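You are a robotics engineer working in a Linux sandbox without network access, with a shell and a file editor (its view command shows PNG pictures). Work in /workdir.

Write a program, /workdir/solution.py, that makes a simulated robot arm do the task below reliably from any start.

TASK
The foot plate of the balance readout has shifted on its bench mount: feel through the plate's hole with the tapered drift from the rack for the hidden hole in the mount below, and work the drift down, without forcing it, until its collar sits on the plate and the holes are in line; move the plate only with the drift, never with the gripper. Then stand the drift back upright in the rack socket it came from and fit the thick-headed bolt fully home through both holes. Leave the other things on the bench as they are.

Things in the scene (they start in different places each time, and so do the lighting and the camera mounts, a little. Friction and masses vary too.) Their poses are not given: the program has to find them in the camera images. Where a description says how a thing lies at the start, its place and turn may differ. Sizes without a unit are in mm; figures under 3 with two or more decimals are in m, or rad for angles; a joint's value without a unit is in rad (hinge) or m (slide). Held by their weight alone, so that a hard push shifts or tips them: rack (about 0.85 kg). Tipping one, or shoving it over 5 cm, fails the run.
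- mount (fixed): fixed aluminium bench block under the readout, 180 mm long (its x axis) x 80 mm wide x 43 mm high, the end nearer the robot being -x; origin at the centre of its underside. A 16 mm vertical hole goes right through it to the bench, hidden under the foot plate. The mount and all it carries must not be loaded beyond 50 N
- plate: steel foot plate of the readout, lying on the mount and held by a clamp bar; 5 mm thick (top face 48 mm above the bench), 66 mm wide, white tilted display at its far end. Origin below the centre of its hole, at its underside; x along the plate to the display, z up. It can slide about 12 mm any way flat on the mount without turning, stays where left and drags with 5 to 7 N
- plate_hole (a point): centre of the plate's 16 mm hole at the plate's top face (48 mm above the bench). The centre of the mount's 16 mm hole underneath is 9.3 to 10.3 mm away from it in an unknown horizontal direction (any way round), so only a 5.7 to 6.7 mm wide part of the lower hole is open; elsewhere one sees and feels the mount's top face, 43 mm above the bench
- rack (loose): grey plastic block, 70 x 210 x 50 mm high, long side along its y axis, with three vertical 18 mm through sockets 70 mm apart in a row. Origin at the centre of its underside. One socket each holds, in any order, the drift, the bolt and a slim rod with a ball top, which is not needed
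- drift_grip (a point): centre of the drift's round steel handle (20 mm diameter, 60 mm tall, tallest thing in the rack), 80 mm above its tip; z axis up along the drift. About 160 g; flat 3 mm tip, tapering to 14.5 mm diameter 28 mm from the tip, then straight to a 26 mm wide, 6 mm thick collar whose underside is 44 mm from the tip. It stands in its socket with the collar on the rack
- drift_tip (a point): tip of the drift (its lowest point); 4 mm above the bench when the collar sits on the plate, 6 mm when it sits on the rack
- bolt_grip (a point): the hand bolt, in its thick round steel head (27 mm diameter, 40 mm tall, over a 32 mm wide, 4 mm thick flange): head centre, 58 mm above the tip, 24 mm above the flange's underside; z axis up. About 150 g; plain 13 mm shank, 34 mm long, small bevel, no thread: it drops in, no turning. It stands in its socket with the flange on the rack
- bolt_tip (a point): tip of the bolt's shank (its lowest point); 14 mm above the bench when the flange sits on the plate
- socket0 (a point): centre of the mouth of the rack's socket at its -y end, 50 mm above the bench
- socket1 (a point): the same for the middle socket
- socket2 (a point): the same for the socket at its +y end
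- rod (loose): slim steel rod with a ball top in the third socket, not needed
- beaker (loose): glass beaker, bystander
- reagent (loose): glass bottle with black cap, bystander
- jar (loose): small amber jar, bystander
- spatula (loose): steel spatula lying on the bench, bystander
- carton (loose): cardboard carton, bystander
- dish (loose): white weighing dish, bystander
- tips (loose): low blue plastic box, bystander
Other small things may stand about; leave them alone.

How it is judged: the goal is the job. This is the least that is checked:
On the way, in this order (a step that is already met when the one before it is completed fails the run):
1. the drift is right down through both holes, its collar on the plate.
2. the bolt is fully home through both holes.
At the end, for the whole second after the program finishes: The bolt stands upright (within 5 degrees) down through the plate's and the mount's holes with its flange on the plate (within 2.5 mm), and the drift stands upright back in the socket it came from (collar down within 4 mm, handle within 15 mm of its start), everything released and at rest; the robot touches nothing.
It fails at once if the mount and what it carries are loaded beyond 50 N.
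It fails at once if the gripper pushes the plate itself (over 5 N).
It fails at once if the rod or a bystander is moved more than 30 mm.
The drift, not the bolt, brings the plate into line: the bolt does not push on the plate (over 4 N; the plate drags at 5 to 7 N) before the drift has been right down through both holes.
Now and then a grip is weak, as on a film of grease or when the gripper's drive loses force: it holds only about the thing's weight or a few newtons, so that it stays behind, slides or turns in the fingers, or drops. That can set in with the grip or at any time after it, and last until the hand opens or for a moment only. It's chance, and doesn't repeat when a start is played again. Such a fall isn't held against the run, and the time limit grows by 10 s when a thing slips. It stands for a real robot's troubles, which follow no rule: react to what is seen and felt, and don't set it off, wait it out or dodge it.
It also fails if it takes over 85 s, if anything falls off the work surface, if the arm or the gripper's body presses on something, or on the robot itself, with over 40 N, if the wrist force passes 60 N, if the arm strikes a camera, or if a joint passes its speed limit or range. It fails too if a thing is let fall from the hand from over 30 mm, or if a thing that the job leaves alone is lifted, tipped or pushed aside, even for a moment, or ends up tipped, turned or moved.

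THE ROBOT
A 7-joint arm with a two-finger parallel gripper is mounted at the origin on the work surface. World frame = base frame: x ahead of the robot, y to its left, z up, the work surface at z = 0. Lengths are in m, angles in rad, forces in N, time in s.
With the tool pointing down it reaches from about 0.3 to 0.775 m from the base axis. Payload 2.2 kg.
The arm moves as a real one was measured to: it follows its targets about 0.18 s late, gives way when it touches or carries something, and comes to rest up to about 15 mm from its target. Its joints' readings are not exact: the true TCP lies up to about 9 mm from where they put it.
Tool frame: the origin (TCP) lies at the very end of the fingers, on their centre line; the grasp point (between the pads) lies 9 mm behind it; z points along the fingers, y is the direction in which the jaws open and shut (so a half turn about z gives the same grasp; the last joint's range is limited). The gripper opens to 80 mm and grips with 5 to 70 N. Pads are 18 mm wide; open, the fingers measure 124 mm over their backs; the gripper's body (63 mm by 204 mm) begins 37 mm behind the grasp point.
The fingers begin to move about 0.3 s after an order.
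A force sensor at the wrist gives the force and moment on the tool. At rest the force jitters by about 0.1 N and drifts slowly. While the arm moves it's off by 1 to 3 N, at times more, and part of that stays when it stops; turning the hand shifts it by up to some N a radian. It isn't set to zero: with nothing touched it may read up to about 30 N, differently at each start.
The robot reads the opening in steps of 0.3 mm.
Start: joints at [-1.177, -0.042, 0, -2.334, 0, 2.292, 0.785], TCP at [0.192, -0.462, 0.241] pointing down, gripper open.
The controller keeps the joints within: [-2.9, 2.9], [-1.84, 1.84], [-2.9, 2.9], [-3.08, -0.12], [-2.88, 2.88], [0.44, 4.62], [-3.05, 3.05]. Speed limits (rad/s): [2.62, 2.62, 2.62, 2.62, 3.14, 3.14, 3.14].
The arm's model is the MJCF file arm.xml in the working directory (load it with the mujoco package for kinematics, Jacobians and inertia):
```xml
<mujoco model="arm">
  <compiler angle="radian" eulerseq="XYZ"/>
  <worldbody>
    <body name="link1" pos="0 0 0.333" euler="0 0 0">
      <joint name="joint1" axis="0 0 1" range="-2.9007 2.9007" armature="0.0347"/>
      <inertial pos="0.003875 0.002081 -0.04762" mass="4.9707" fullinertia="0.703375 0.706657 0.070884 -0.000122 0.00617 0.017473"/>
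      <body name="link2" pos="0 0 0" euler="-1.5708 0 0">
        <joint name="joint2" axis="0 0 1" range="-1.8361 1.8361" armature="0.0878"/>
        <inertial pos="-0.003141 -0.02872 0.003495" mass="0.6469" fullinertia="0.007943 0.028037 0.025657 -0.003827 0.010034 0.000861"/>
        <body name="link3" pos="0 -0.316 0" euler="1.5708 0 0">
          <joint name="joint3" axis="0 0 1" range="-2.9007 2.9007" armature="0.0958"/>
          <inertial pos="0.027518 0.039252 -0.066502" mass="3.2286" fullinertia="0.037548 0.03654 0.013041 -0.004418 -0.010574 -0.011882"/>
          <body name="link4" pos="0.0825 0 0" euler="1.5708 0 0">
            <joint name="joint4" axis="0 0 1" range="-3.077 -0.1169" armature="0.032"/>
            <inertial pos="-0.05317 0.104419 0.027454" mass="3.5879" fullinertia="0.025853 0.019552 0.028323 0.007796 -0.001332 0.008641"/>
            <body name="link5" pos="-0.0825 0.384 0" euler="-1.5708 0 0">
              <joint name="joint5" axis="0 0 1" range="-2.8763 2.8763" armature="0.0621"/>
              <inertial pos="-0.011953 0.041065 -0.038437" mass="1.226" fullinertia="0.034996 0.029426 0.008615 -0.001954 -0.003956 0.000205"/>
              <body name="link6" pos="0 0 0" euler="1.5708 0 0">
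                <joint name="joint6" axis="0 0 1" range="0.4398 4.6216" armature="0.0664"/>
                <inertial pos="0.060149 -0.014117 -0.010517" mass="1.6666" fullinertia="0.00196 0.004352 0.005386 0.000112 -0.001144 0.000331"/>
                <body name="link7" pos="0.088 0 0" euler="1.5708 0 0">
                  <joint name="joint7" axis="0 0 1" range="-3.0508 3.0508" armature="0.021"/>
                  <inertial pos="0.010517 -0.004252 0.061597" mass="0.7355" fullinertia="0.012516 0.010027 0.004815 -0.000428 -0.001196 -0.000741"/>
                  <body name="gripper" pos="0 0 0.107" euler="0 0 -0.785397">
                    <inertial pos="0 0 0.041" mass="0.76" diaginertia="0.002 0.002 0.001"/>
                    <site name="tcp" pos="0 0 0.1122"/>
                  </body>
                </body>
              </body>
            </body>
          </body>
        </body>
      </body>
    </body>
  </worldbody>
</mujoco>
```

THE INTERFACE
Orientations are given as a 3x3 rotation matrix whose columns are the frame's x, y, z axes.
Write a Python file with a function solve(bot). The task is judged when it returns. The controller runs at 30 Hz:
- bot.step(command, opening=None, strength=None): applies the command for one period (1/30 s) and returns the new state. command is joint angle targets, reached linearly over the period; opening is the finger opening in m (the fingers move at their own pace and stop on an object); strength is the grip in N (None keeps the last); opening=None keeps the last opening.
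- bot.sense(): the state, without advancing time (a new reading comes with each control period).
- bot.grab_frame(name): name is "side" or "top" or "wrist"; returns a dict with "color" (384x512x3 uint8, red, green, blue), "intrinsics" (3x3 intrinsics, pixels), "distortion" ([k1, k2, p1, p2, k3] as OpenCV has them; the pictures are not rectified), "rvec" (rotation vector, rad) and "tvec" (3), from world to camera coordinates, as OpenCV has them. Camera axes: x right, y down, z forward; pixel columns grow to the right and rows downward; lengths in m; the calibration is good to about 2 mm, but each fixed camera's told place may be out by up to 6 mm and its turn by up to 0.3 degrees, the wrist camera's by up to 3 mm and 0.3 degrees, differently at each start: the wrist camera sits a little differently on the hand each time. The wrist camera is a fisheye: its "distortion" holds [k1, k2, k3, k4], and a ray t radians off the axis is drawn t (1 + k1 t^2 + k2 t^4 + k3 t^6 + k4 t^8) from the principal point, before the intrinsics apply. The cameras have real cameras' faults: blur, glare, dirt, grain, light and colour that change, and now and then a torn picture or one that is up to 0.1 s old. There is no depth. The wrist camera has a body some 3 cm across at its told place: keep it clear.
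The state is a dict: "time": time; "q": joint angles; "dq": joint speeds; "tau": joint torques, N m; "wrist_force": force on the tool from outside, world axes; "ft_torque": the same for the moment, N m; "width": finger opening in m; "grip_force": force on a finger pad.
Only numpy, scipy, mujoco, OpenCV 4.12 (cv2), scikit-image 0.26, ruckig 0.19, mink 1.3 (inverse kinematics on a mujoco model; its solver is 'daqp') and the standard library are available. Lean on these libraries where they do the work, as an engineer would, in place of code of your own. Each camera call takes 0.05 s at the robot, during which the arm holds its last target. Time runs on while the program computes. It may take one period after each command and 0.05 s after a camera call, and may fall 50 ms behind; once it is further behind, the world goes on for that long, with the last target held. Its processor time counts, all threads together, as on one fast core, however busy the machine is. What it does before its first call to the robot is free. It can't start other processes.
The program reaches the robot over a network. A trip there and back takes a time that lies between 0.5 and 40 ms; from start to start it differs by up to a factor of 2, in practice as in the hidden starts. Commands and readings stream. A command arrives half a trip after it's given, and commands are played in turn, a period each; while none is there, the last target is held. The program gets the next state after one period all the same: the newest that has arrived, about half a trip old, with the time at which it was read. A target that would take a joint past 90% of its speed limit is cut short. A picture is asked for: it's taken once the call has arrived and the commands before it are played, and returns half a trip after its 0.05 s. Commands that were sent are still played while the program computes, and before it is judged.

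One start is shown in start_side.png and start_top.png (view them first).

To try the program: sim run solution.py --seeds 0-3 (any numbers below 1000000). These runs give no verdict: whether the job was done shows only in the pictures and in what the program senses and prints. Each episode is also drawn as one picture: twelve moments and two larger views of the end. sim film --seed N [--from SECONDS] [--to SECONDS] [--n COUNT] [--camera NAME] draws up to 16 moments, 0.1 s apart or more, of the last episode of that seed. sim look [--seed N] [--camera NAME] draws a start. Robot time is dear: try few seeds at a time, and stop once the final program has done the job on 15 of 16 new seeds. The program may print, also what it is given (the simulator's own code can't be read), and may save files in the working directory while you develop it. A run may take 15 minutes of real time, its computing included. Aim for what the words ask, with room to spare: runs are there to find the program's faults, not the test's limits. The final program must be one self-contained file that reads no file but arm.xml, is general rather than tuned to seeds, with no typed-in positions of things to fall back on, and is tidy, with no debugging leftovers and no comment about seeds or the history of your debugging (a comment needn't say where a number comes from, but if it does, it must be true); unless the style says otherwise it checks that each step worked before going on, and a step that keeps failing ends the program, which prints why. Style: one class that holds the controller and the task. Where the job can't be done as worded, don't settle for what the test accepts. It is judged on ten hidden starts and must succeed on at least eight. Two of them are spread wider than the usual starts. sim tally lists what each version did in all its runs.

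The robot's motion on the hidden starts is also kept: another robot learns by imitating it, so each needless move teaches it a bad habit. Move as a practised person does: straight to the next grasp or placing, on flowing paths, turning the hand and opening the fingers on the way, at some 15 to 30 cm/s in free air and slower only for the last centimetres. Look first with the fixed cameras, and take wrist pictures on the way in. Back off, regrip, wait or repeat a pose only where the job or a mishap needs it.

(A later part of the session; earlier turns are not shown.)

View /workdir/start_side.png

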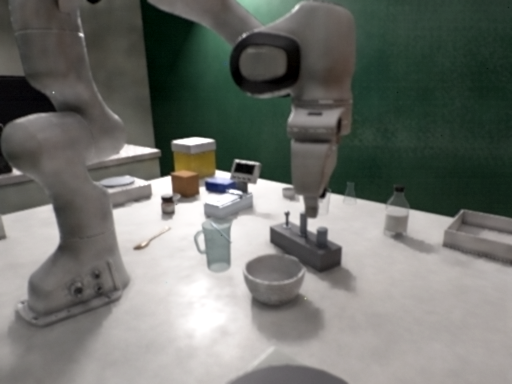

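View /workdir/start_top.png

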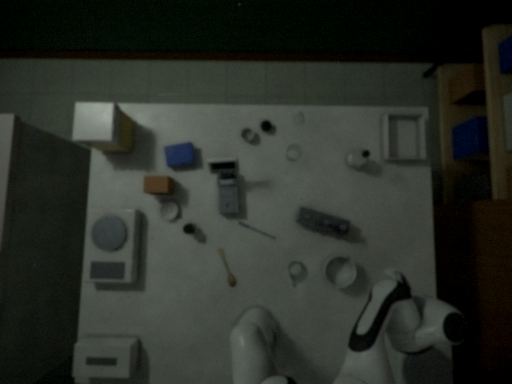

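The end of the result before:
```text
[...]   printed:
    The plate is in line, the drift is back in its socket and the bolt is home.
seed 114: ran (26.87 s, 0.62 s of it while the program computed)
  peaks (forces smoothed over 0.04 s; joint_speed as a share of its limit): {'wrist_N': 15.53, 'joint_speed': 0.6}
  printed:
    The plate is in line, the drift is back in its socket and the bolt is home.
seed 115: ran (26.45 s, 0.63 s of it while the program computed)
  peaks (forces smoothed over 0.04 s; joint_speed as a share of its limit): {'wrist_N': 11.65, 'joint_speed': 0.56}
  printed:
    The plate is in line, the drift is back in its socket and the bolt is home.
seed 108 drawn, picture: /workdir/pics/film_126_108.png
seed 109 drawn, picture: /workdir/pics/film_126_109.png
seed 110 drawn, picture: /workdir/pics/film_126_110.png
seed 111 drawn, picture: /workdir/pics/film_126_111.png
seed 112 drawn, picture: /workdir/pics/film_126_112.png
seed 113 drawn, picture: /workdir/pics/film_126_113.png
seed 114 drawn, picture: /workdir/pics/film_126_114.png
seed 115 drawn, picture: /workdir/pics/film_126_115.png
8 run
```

```bash
cd /workdir && sim tally | tail -25; python - <<'E'
import cv2,glob,numpy as np
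W=[];S=[]
for s in range(100,116):
    im=cv2.imread(sorted(glob.glob(f'pics/film_*_{s}.png'))[-1])
    w=cv2.resize(im[830:980,220:380],None,fx=1.5,fy=1.5,interpolation=cv2.INTER_CUBIC)
    t=cv2.resize(im[800:1025,760:1100],(340,225))
    c=np.hstack([w,t]); cv2.putText(c,str(s),(3,16),0,.6,(0,255,255),2); W.append(c)
    a=im[0:225,0:300]; b=im[450:675,900:1200]
    c=cv2.resize(np.hstack([a[70:200,70:],b[70:200,70:]]),None,fx=1.4,fy=1.4,interpolation=cv2.INTER_CUBIC); cv2.putText(c,str(s),(3,16),0,.6,(0,255,255),2); S.append(c)
for n,L in (('e',W),('s',S)):
    L=L+[L[0]*0]*2
    cv2.imwrite(f'/tmp/{n}.png',np.vstack([np.hstack(L[i:i+3]) for i in range(0,18,3)]))
E
```

View /tmp/e.png

View /tmp/s.png

```text
version 1, dev/grab.py: 2 runs, on seeds 0-1; peak wrist force 0 N, highest fall 0 mm, largest shift of a thing to be left alone 0 mm
version 2, dev/grab.py: 60 runs, on seeds 0-59; peak wrist force 0 N, highest fall 0 mm, largest shift of a thing to be left alone 0 mm
version 3, dev/explore.py: 1 runs, on seeds 3; peak wrist force 1 N, highest fall 0 mm, largest shift of a thing to be left alone 0 mm
version 4, dev/fly.py: 4 runs, on seeds 0-1,8,11; peak wrist force 2 N, highest fall 0 mm, largest shift of a thing to be left alone 0 mm
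version 5, dev/logged.py: 1 runs, on seeds 3; peak wrist force 14 N, highest fall 0 mm, largest shift of a thing to be left alone 2 mm
version 6, dev/logged.py: 8 runs, on seeds 0-2,4-8; peak wrist force 22 N, highest fall 0 mm, largest shift of a thing to be left alone 686 mm
version 7, dev/logged.py: 8 runs, on seeds 0,2,5,7,9-12; peak wrist force 14 N, highest fall 0 mm, largest shift of a thing to be left alone 1 mm
version 8, dev/logged.py: 12 runs, on seeds 12,24,45,47,60-67; peak wrist force 16 N, highest fall 0 mm, largest shift of a thing to be left alone 2 mm
version 9, dev/logged.py: 6 runs, on seeds 13-18; peak wrist force 15 N, highest fall 5 mm, largest shift of a thing to be left alone 449 mm
version 10, dev/logged.py: 3 runs, on seeds 13-15; peak wrist force 14 N, highest fall 0 mm, largest shift of a thing to be left alone 1 mm
version 11, dev/logged.py: 5 runs, on seeds 19-23; peak wrist force 16 N, highest fall 8 mm, largest shift of a thing to be left alone 1 mm
version 12, solution.py as it stands: 16 runs, on seeds 100-115; peak wrist force 18 N, highest fall 0 mm, largest shift of a thing to be left alone 1 mm
```

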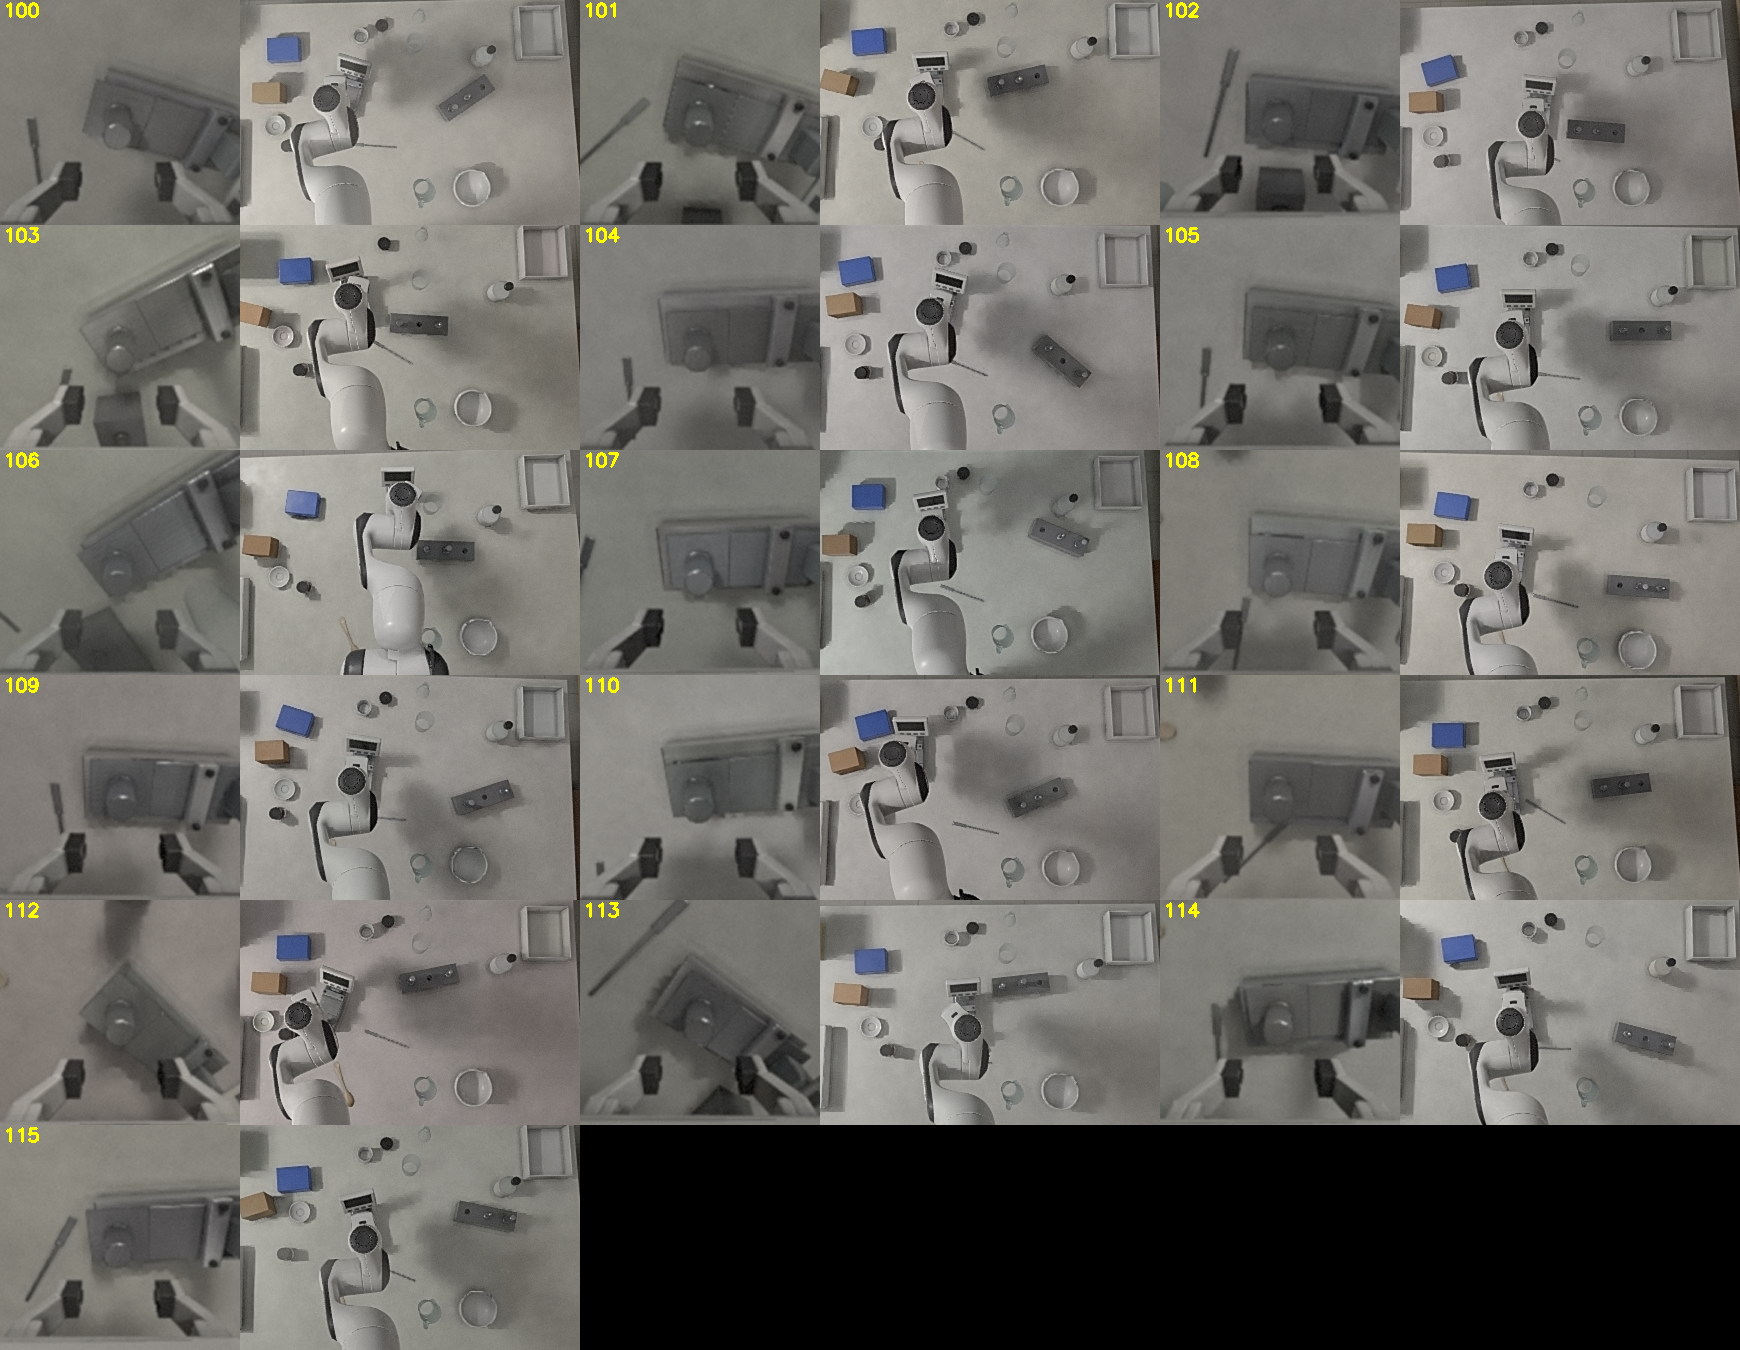

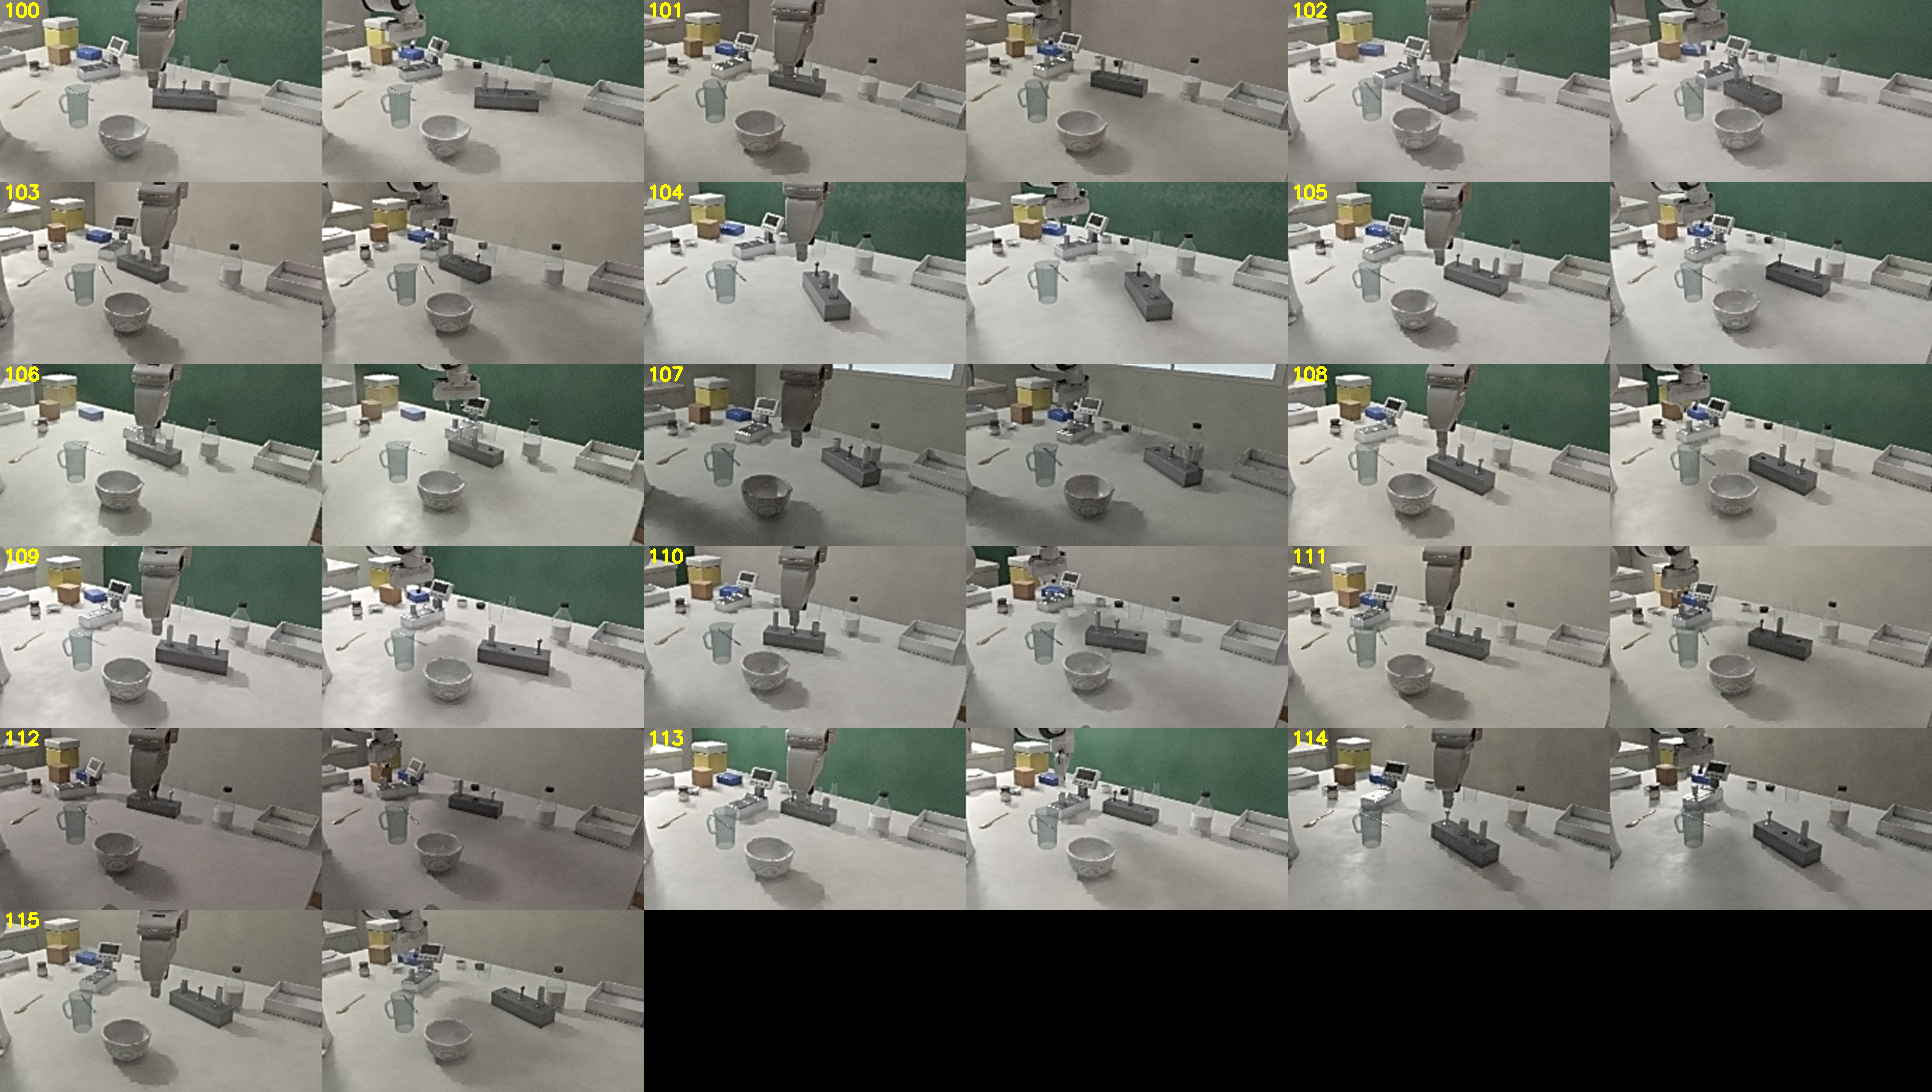

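```bash
cd /workdir && ls -tr pics | grep film | tail -75 | tr '\n' ' '; sim tally --help 2>&1 | head; cp $(ls -t pics/film_*_17.png | head -1) /tmp/17.png
```

View /tmp/17.png

```text
film_15_3.png film_19_0.png film_19_1.png film_19_8.png film_19_11.png film_20_3.png film_28_0.png film_28_1.png film_28_2.png film_28_4.png film_28_5.png film_28_6.png film_28_7.png film_28_8.png film_36_0.png film_36_2.png film_36_5.png film_36_7.png film_36_9.png film_36_10.png film_36_11.png film_36_12.png film_96_12.png film_96_24.png film_96_45.png film_96_47.png film_96_60.png film_96_61.png film_96_62.png film_96_63.png film_96_64.png film_96_65.png film_96_66.png film_96_67.png film_102_13.png film_102_14.png film_102_15.png film_102_16.png film_102_17.png film_102_18.png film_105_13.png film_105_14.png film_105_15.png film_110_19.png film_110_20.png film_110_21.png film_110_22.png film_110_23.png film_118_100.png film_118_101.png film_118_102.png film_118_103.png film_118_104.png film_118_105.png film_118_106.png film_118_107.png film_126_108.png film_126_109.png film_126_110.png film_126_111.png film_126_112.png film_126_113.png film_126_114.png film_126_115.png usage: sim tally [-h] [program]

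positional arguments:
  program

options:
  -h, --help  show this help message and exit
```

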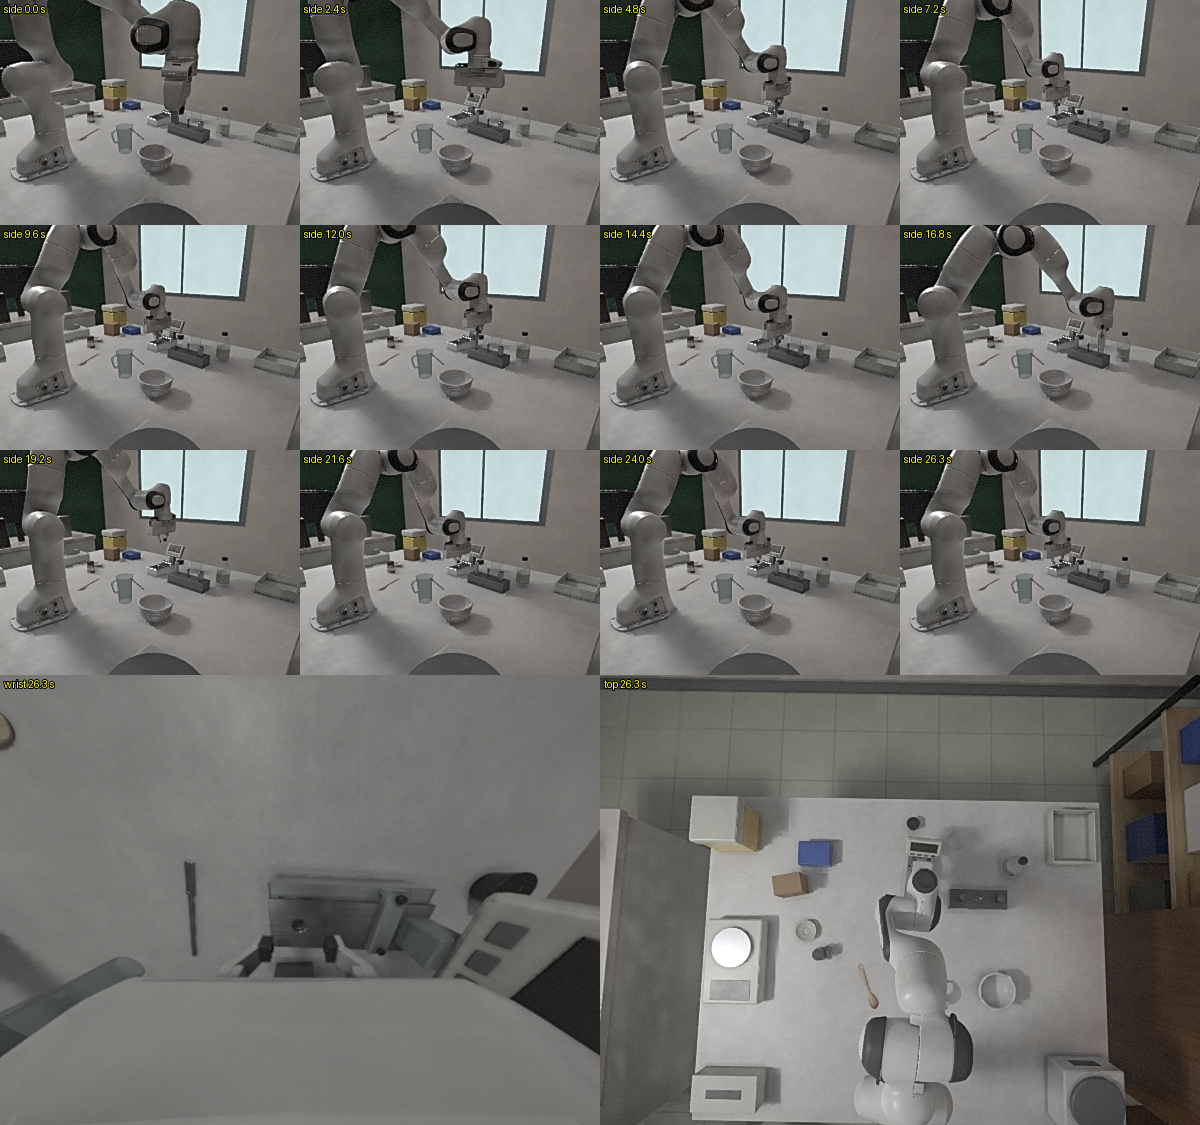

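```bash
cd /workdir && python - <<'E'
import pickle,numpy as np
for s in (13,14,15,16,17,18,0,2,5,7,1,4,6,8):
    d=pickle.load(open(f'data/r{s}.pkl','rb'))
    p=[e for e in d['ev'] if e[0]=='pick'][0]
    print(s,'drift socket to hole %.0f'%(1e3*np.linalg.norm(p[4][:2]-d['ev'][-1][5][:2])))
d=pickle.load(open('data/r17.pkl','rb'))
for e in d['ev']: print(e[0],'%.2f %.2f'%e[1:3],e[3],np.round(e[4]*1e3))
for l in d['log']:
    if 15.5<l['t']<19.6 and int(l['t']*30)%3==0: print('%.2f'%l['t'],np.round(l['p']*1e3),'w %.1f g %.0f'%(l['w']*1e3,l['g']),np.round(l['raw'],1))
for f in d['fits']:
    if f['k']=='grip' and f['t']>15: print('%.2f'%f['t'],np.round(f['held'].pose*1e3,1),np.round(f['score'],2),f['ok'],f['held'].doubts,f['held'].slipped)
E
python - <<'E'
import cv2,numpy as np
im=cv2.imread('/tmp/17.png'); cv2.imwrite('/tmp/c.png',np.hstack([cv2.resize(im[860:940,920:1040],None,fx=6,fy=6,interpolation=cv2.INTER_CUBIC),cv2.resize(im[540:620,1020:1140],None,fx=6,fy=6,interpolation=cv2.INTER_CUBIC)]))
E
```

View /tmp/c.png

```text
13 drift socket to hole 309
14 drift socket to hole 310
15 drift socket to hole 449
16 drift socket to hole 409
17 drift socket to hole 151
18 drift socket to hole 354
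0 drift socket to hole 157
2 drift socket to hole 322
5 drift socket to hole 684
7 drift socket to hole 614
1 drift socket to hole 452
4 drift socket to hole 391
6 drift socket to hole 275
8 drift socket to hole 418
survey 0.00 0.21 True [ 193. -456.  236.]
fly 0.92 3.50 True [ 559. -199.   95.]
pick 0.92 4.17 True [ 560. -198.    6.]
fly 4.17 5.86 True [576. -41.  59.]
enter 5.86 7.22 True [576. -41.  39.]
fly 10.26 11.94 True [ 559. -197.   60.]
enter 11.94 12.88 True [ 560. -197.   43.]
release 14.28 14.71 None [ 560. -197.   77.]
fly 14.77 16.15 True [ 557. -337.   96.]
pick 14.77 16.82 True [ 559. -337.   16.]
fly 16.82 18.16 False [ 569. -154.  104.]
release 18.46 19.16 None [573. -84. 202.]
fly 19.31 20.14 True [575. -46.  88.]
pick 19.31 22.34 False [575. -46.  71.]
fly 22.34 22.67 True [575. -46.  71.]
pick 22.34 24.87 False [575. -47.  71.]
15.52 [ 559. -219.  135.] w 49.0 g 0 [22.8  4.8 -7.5]
15.62 [ 559. -240.  135.] w 49.0 g 0 [22.8  3.6 -8.3]
15.72 [ 558. -263.  135.] w 49.0 g 0 [22.9  2.9 -7.8]
15.83 [ 558. -292.  133.] w 49.0 g 0 [24.5  3.3 -6.8]
15.90 [ 558. -306.  129.] w 49.0 g 0 [23.7  3.  -7.5]
15.93 [ 557. -313.  126.] w 49.0 g 0 [23.7  2.6 -7.9]
16.00 [ 557. -324.  118.] w 49.0 g 0 [23.7  2.7 -7.2]
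16.03 [ 557. -328.  114.] w 49.0 g 0 [22.4  1.2 -7.5]
16.12 [ 557. -336.  101.] w 49.0 g 0 [22.9  2.3 -7.7]
16.22 [ 558. -339.   86.] w 49.0 g 0 [23.4  1.8 -8.2]
16.32 [ 558. -338.   76.] w 49.0 g 0 [23.1  3.1 -9.1]
16.42 [ 558. -337.   73.] w 49.0 g 0 [23.1  3.  -7.7]
16.52 [ 558. -337.   72.] w 45.6 g 0 [23.3  2.9 -7.4]
16.62 [ 558. -337.   72.] w 36.7 g 0 [23.2  2.9 -7.4]
16.72 [ 558. -337.   73.] w 26.8 g 6 [23.6  3.9 -7.3]
16.82 [ 559. -337.   73.] w 25.9 g 65 [23.   3.1 -8.1]
16.92 [ 559. -337.   73.] w 25.9 g 65 [23.4  2.8 -8.7]
17.02 [ 559. -337.   74.] w 25.9 g 65 [23.   2.5 -9.5]
17.12 [ 559. -337.   80.] w 25.9 g 65 [ 23.4   3.3 -10.6]
17.30 [ 559. -336.  111.] w 29.0 g 0 [23.   1.7 -7.9]
17.42 [ 559. -331.  139.] w 29.0 g 0 [23.1  2.2 -7.7]
17.52 [ 559. -321.  161.] w 29.0 g 0 [23.4  3.5 -7. ]
17.62 [ 561. -306.  178.] w 29.0 g 0 [21.8  1.1 -6.6]
17.72 [ 562. -285.  189.] w 29.0 g 0 [22.3  2.8 -5.7]
18.02 [ 568. -195.  191.] w 29.0 g 0 [25.   2.5 -7.4]
18.12 [ 569. -164.  191.] w 24.9 g 0 [24.1  2.7 -7. ]
18.23 [ 570. -134.  193.] w 15.7 g 0 [22.8  1.8 -8.9]
18.32 [ 572. -106.  198.] w 5.9 g 0 [23.4  4.6 -6.9]
18.43 [573. -87. 201.] w 0.6 g 0 [23.2  4.5 -6.2]
18.52 [572. -81. 203.] w 0.3 g 0 [23.   4.1 -7.2]
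18.62 [572. -82. 203.] w 0.3 g 0 [22.8  3.2 -7. ]
18.73 [572. -84. 203.] w 0.3 g 0 [22.3  2.8 -7.1]
18.82 [572. -85. 203.] w 3.7 g 0 [23.2  3.1 -7.2]
18.93 [573. -85. 202.] w 12.9 g 0 [22.7  2.7 -7.3]
19.02 [573. -84. 202.] w 22.8 g 0 [22.7  3.3 -7.6]
19.12 [573. -84. 202.] w 32.6 g 0 [22.8  3.  -7.7]
19.31 [572. -84. 202.] w 47.7 g 0 [22.7  2.7 -7.5]
19.41 [572. -84. 202.] w 49.0 g 0 [23.   2.8 -7.4]
19.51 [572. -83. 200.] w 49.0 g 0 [23.1  2.  -6.8]
17.27 [-0.1  0.   9.3  0. ] [0.25 0.23 0.42 0.43 0.29] True 1 True
17.38 [-0.1  0.   9.3  0. ] [0.29 0.31 0.29 0.28 0.37] True 0 True
17.84 [-0.1  0.   9.3  0. ] [0.22 0.32 0.29 0.29 0.24] True 1 True
17.96 [ -0.1  -0.1 -21.4  -0.2] [0.29 0.27 0.36 0.37 0.29] False 0 True
```

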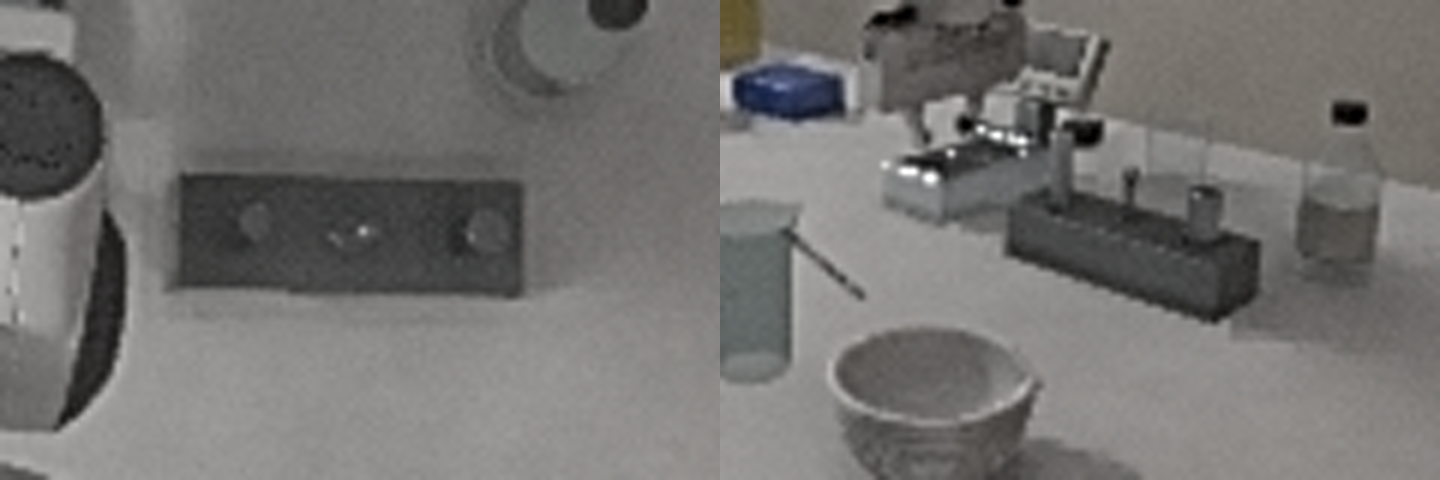

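```bash
cd /workdir && python - <<'E'
import pickle,numpy as np
for s in (7,18,16):
    d=pickle.load(open(f'data/r{s}.pkl','rb'))
    f=[e for e in d['ev'] if e[0]=='fly' and e[3] is not None and not e[3]]
    print(s,[(e[0],round(e[2],1),e[3]) for e in d['ev']][-12:])
    for e in f:
        L=[l for l in d['log'] if e[1]<l['t']<e[2]+.5]
        for l in L[::2]: print('  %.2f'%l['t'],np.round((l['p']-L[0]['p'])*1e3),'w %.1f g %.0f'%(l['w']*1e3,l['g']))
E
```

```text
7 [('enter', 17.3, True), ('release', 19.1, None), ('fly', 20.8, True), ('pick', 21.5, True), ('fly', 22.0, False), ('release', 23.1, None), ('recover', 23.1, None), ('fly', 23.9, True), ('pick', 24.5, True), ('fly', 27.6, True), ('enter', 28.5, True), ('release', 30.2, None)]
  21.50 [0. 0. 0.] w 25.9 g 65
  21.57 [0. 0. 0.] w 26.2 g 49
  21.63 [ 0. -0.  1.] w 26.5 g 13
  21.70 [ 0. -0.  3.] w 26.8 g 12
  21.77 [ 0. -0.  8.] w 26.5 g 12
  21.83 [ 0. -0. 17.] w 26.2 g 12
  21.96 [ 1.  2. 40.] w 6.2 g 0
  22.02 [ 1.  4. 53.] w 1.5 g 0
  22.09 [ 2.  8. 65.] w 0.3 g 0
  22.16 [ 2. 11. 76.] w 0.3 g 0
  22.23 [ 3. 14. 83.] w 0.3 g 0
  22.29 [ 3. 15. 86.] w 0.3 g 0
  22.36 [ 3. 15. 86.] w 0.3 g 0
  22.43 [ 3. 15. 86.] w 0.3 g 0
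18 [('fly', 17.4, True), ('enter', 18.3, True), ('release', 19.9, None), ('fly', 21.4, True), ('pick', 22.0, True), ('fly', 22.5, False), ('release', 23.5, None), ('fly', 24.1, True), ('pick', 24.8, True), ('fly', 26.6, True), ('enter', 27.6, True), ('release', 29.0, None)]
  22.06 [0. 0. 0.] w 25.9 g 65
  22.12 [-0. -0. -0.] w 26.2 g 37
  22.19 [ 0. -0.  0.] w 26.8 g 6
  22.26 [ 1. -0.  3.] w 26.8 g 5
  22.32 [ 1. -0.  8.] w 26.8 g 5
  22.39 [ 1. -0. 17.] w 26.5 g 5
  22.51 [ 0.  1. 38.] w 7.1 g 0
  22.57 [-1.  4. 52.] w 1.8 g 0
  22.64 [-2. 10. 64.] w 0.6 g 0
  22.71 [-4. 15. 75.] w 0.3 g 0
  22.77 [-4. 18. 82.] w 0.3 g 0
  22.84 [-5. 21. 85.] w 0.3 g 0
  22.91 [-5. 21. 85.] w 0.3 g 0
  22.98 [-5. 21. 85.] w 0.3 g 0
16 [('fly', 14.3, True), ('enter', 15.3, True), ('release', 17.1, None), ('fly', 18.3, True), ('pick', 19.0, True), ('fly', 19.6, False), ('release', 20.6, None), ('fly', 21.3, True), ('pick', 22.0, True), ('fly', 24.3, True), ('enter', 25.2, True), ('release', 26.8, None)]
  19.02 [0. 0. 0.] w 25.9 g 65
  19.09 [-0. -0. -0.] w 25.9 g 65
  19.16 [ 0. -0.  0.] w 25.9 g 65
  19.23 [-0. -0.  2.] w 25.9 g 65
  19.29 [-0.  0.  7.] w 25.9 g 65
  19.36 [-0.  0. 15.] w 27.4 g 0
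  19.48 [ 0.  0. 38.] w 28.0 g 0
  19.60 [-1.  5. 67.] w 24.0 g 0
  19.67 [-2. 10. 80.] w 17.9 g 0
  19.73 [-3. 16. 92.] w 11.4 g 0
  19.80 [ -3.  20. 101.] w 4.9 g 0
  19.87 [ -3.  23. 105.] w 1.2 g 0
  19.93 [ -3.  25. 107.] w 0.3 g 0
  20.00 [ -3.  25. 106.] w 0.3 g 0
```

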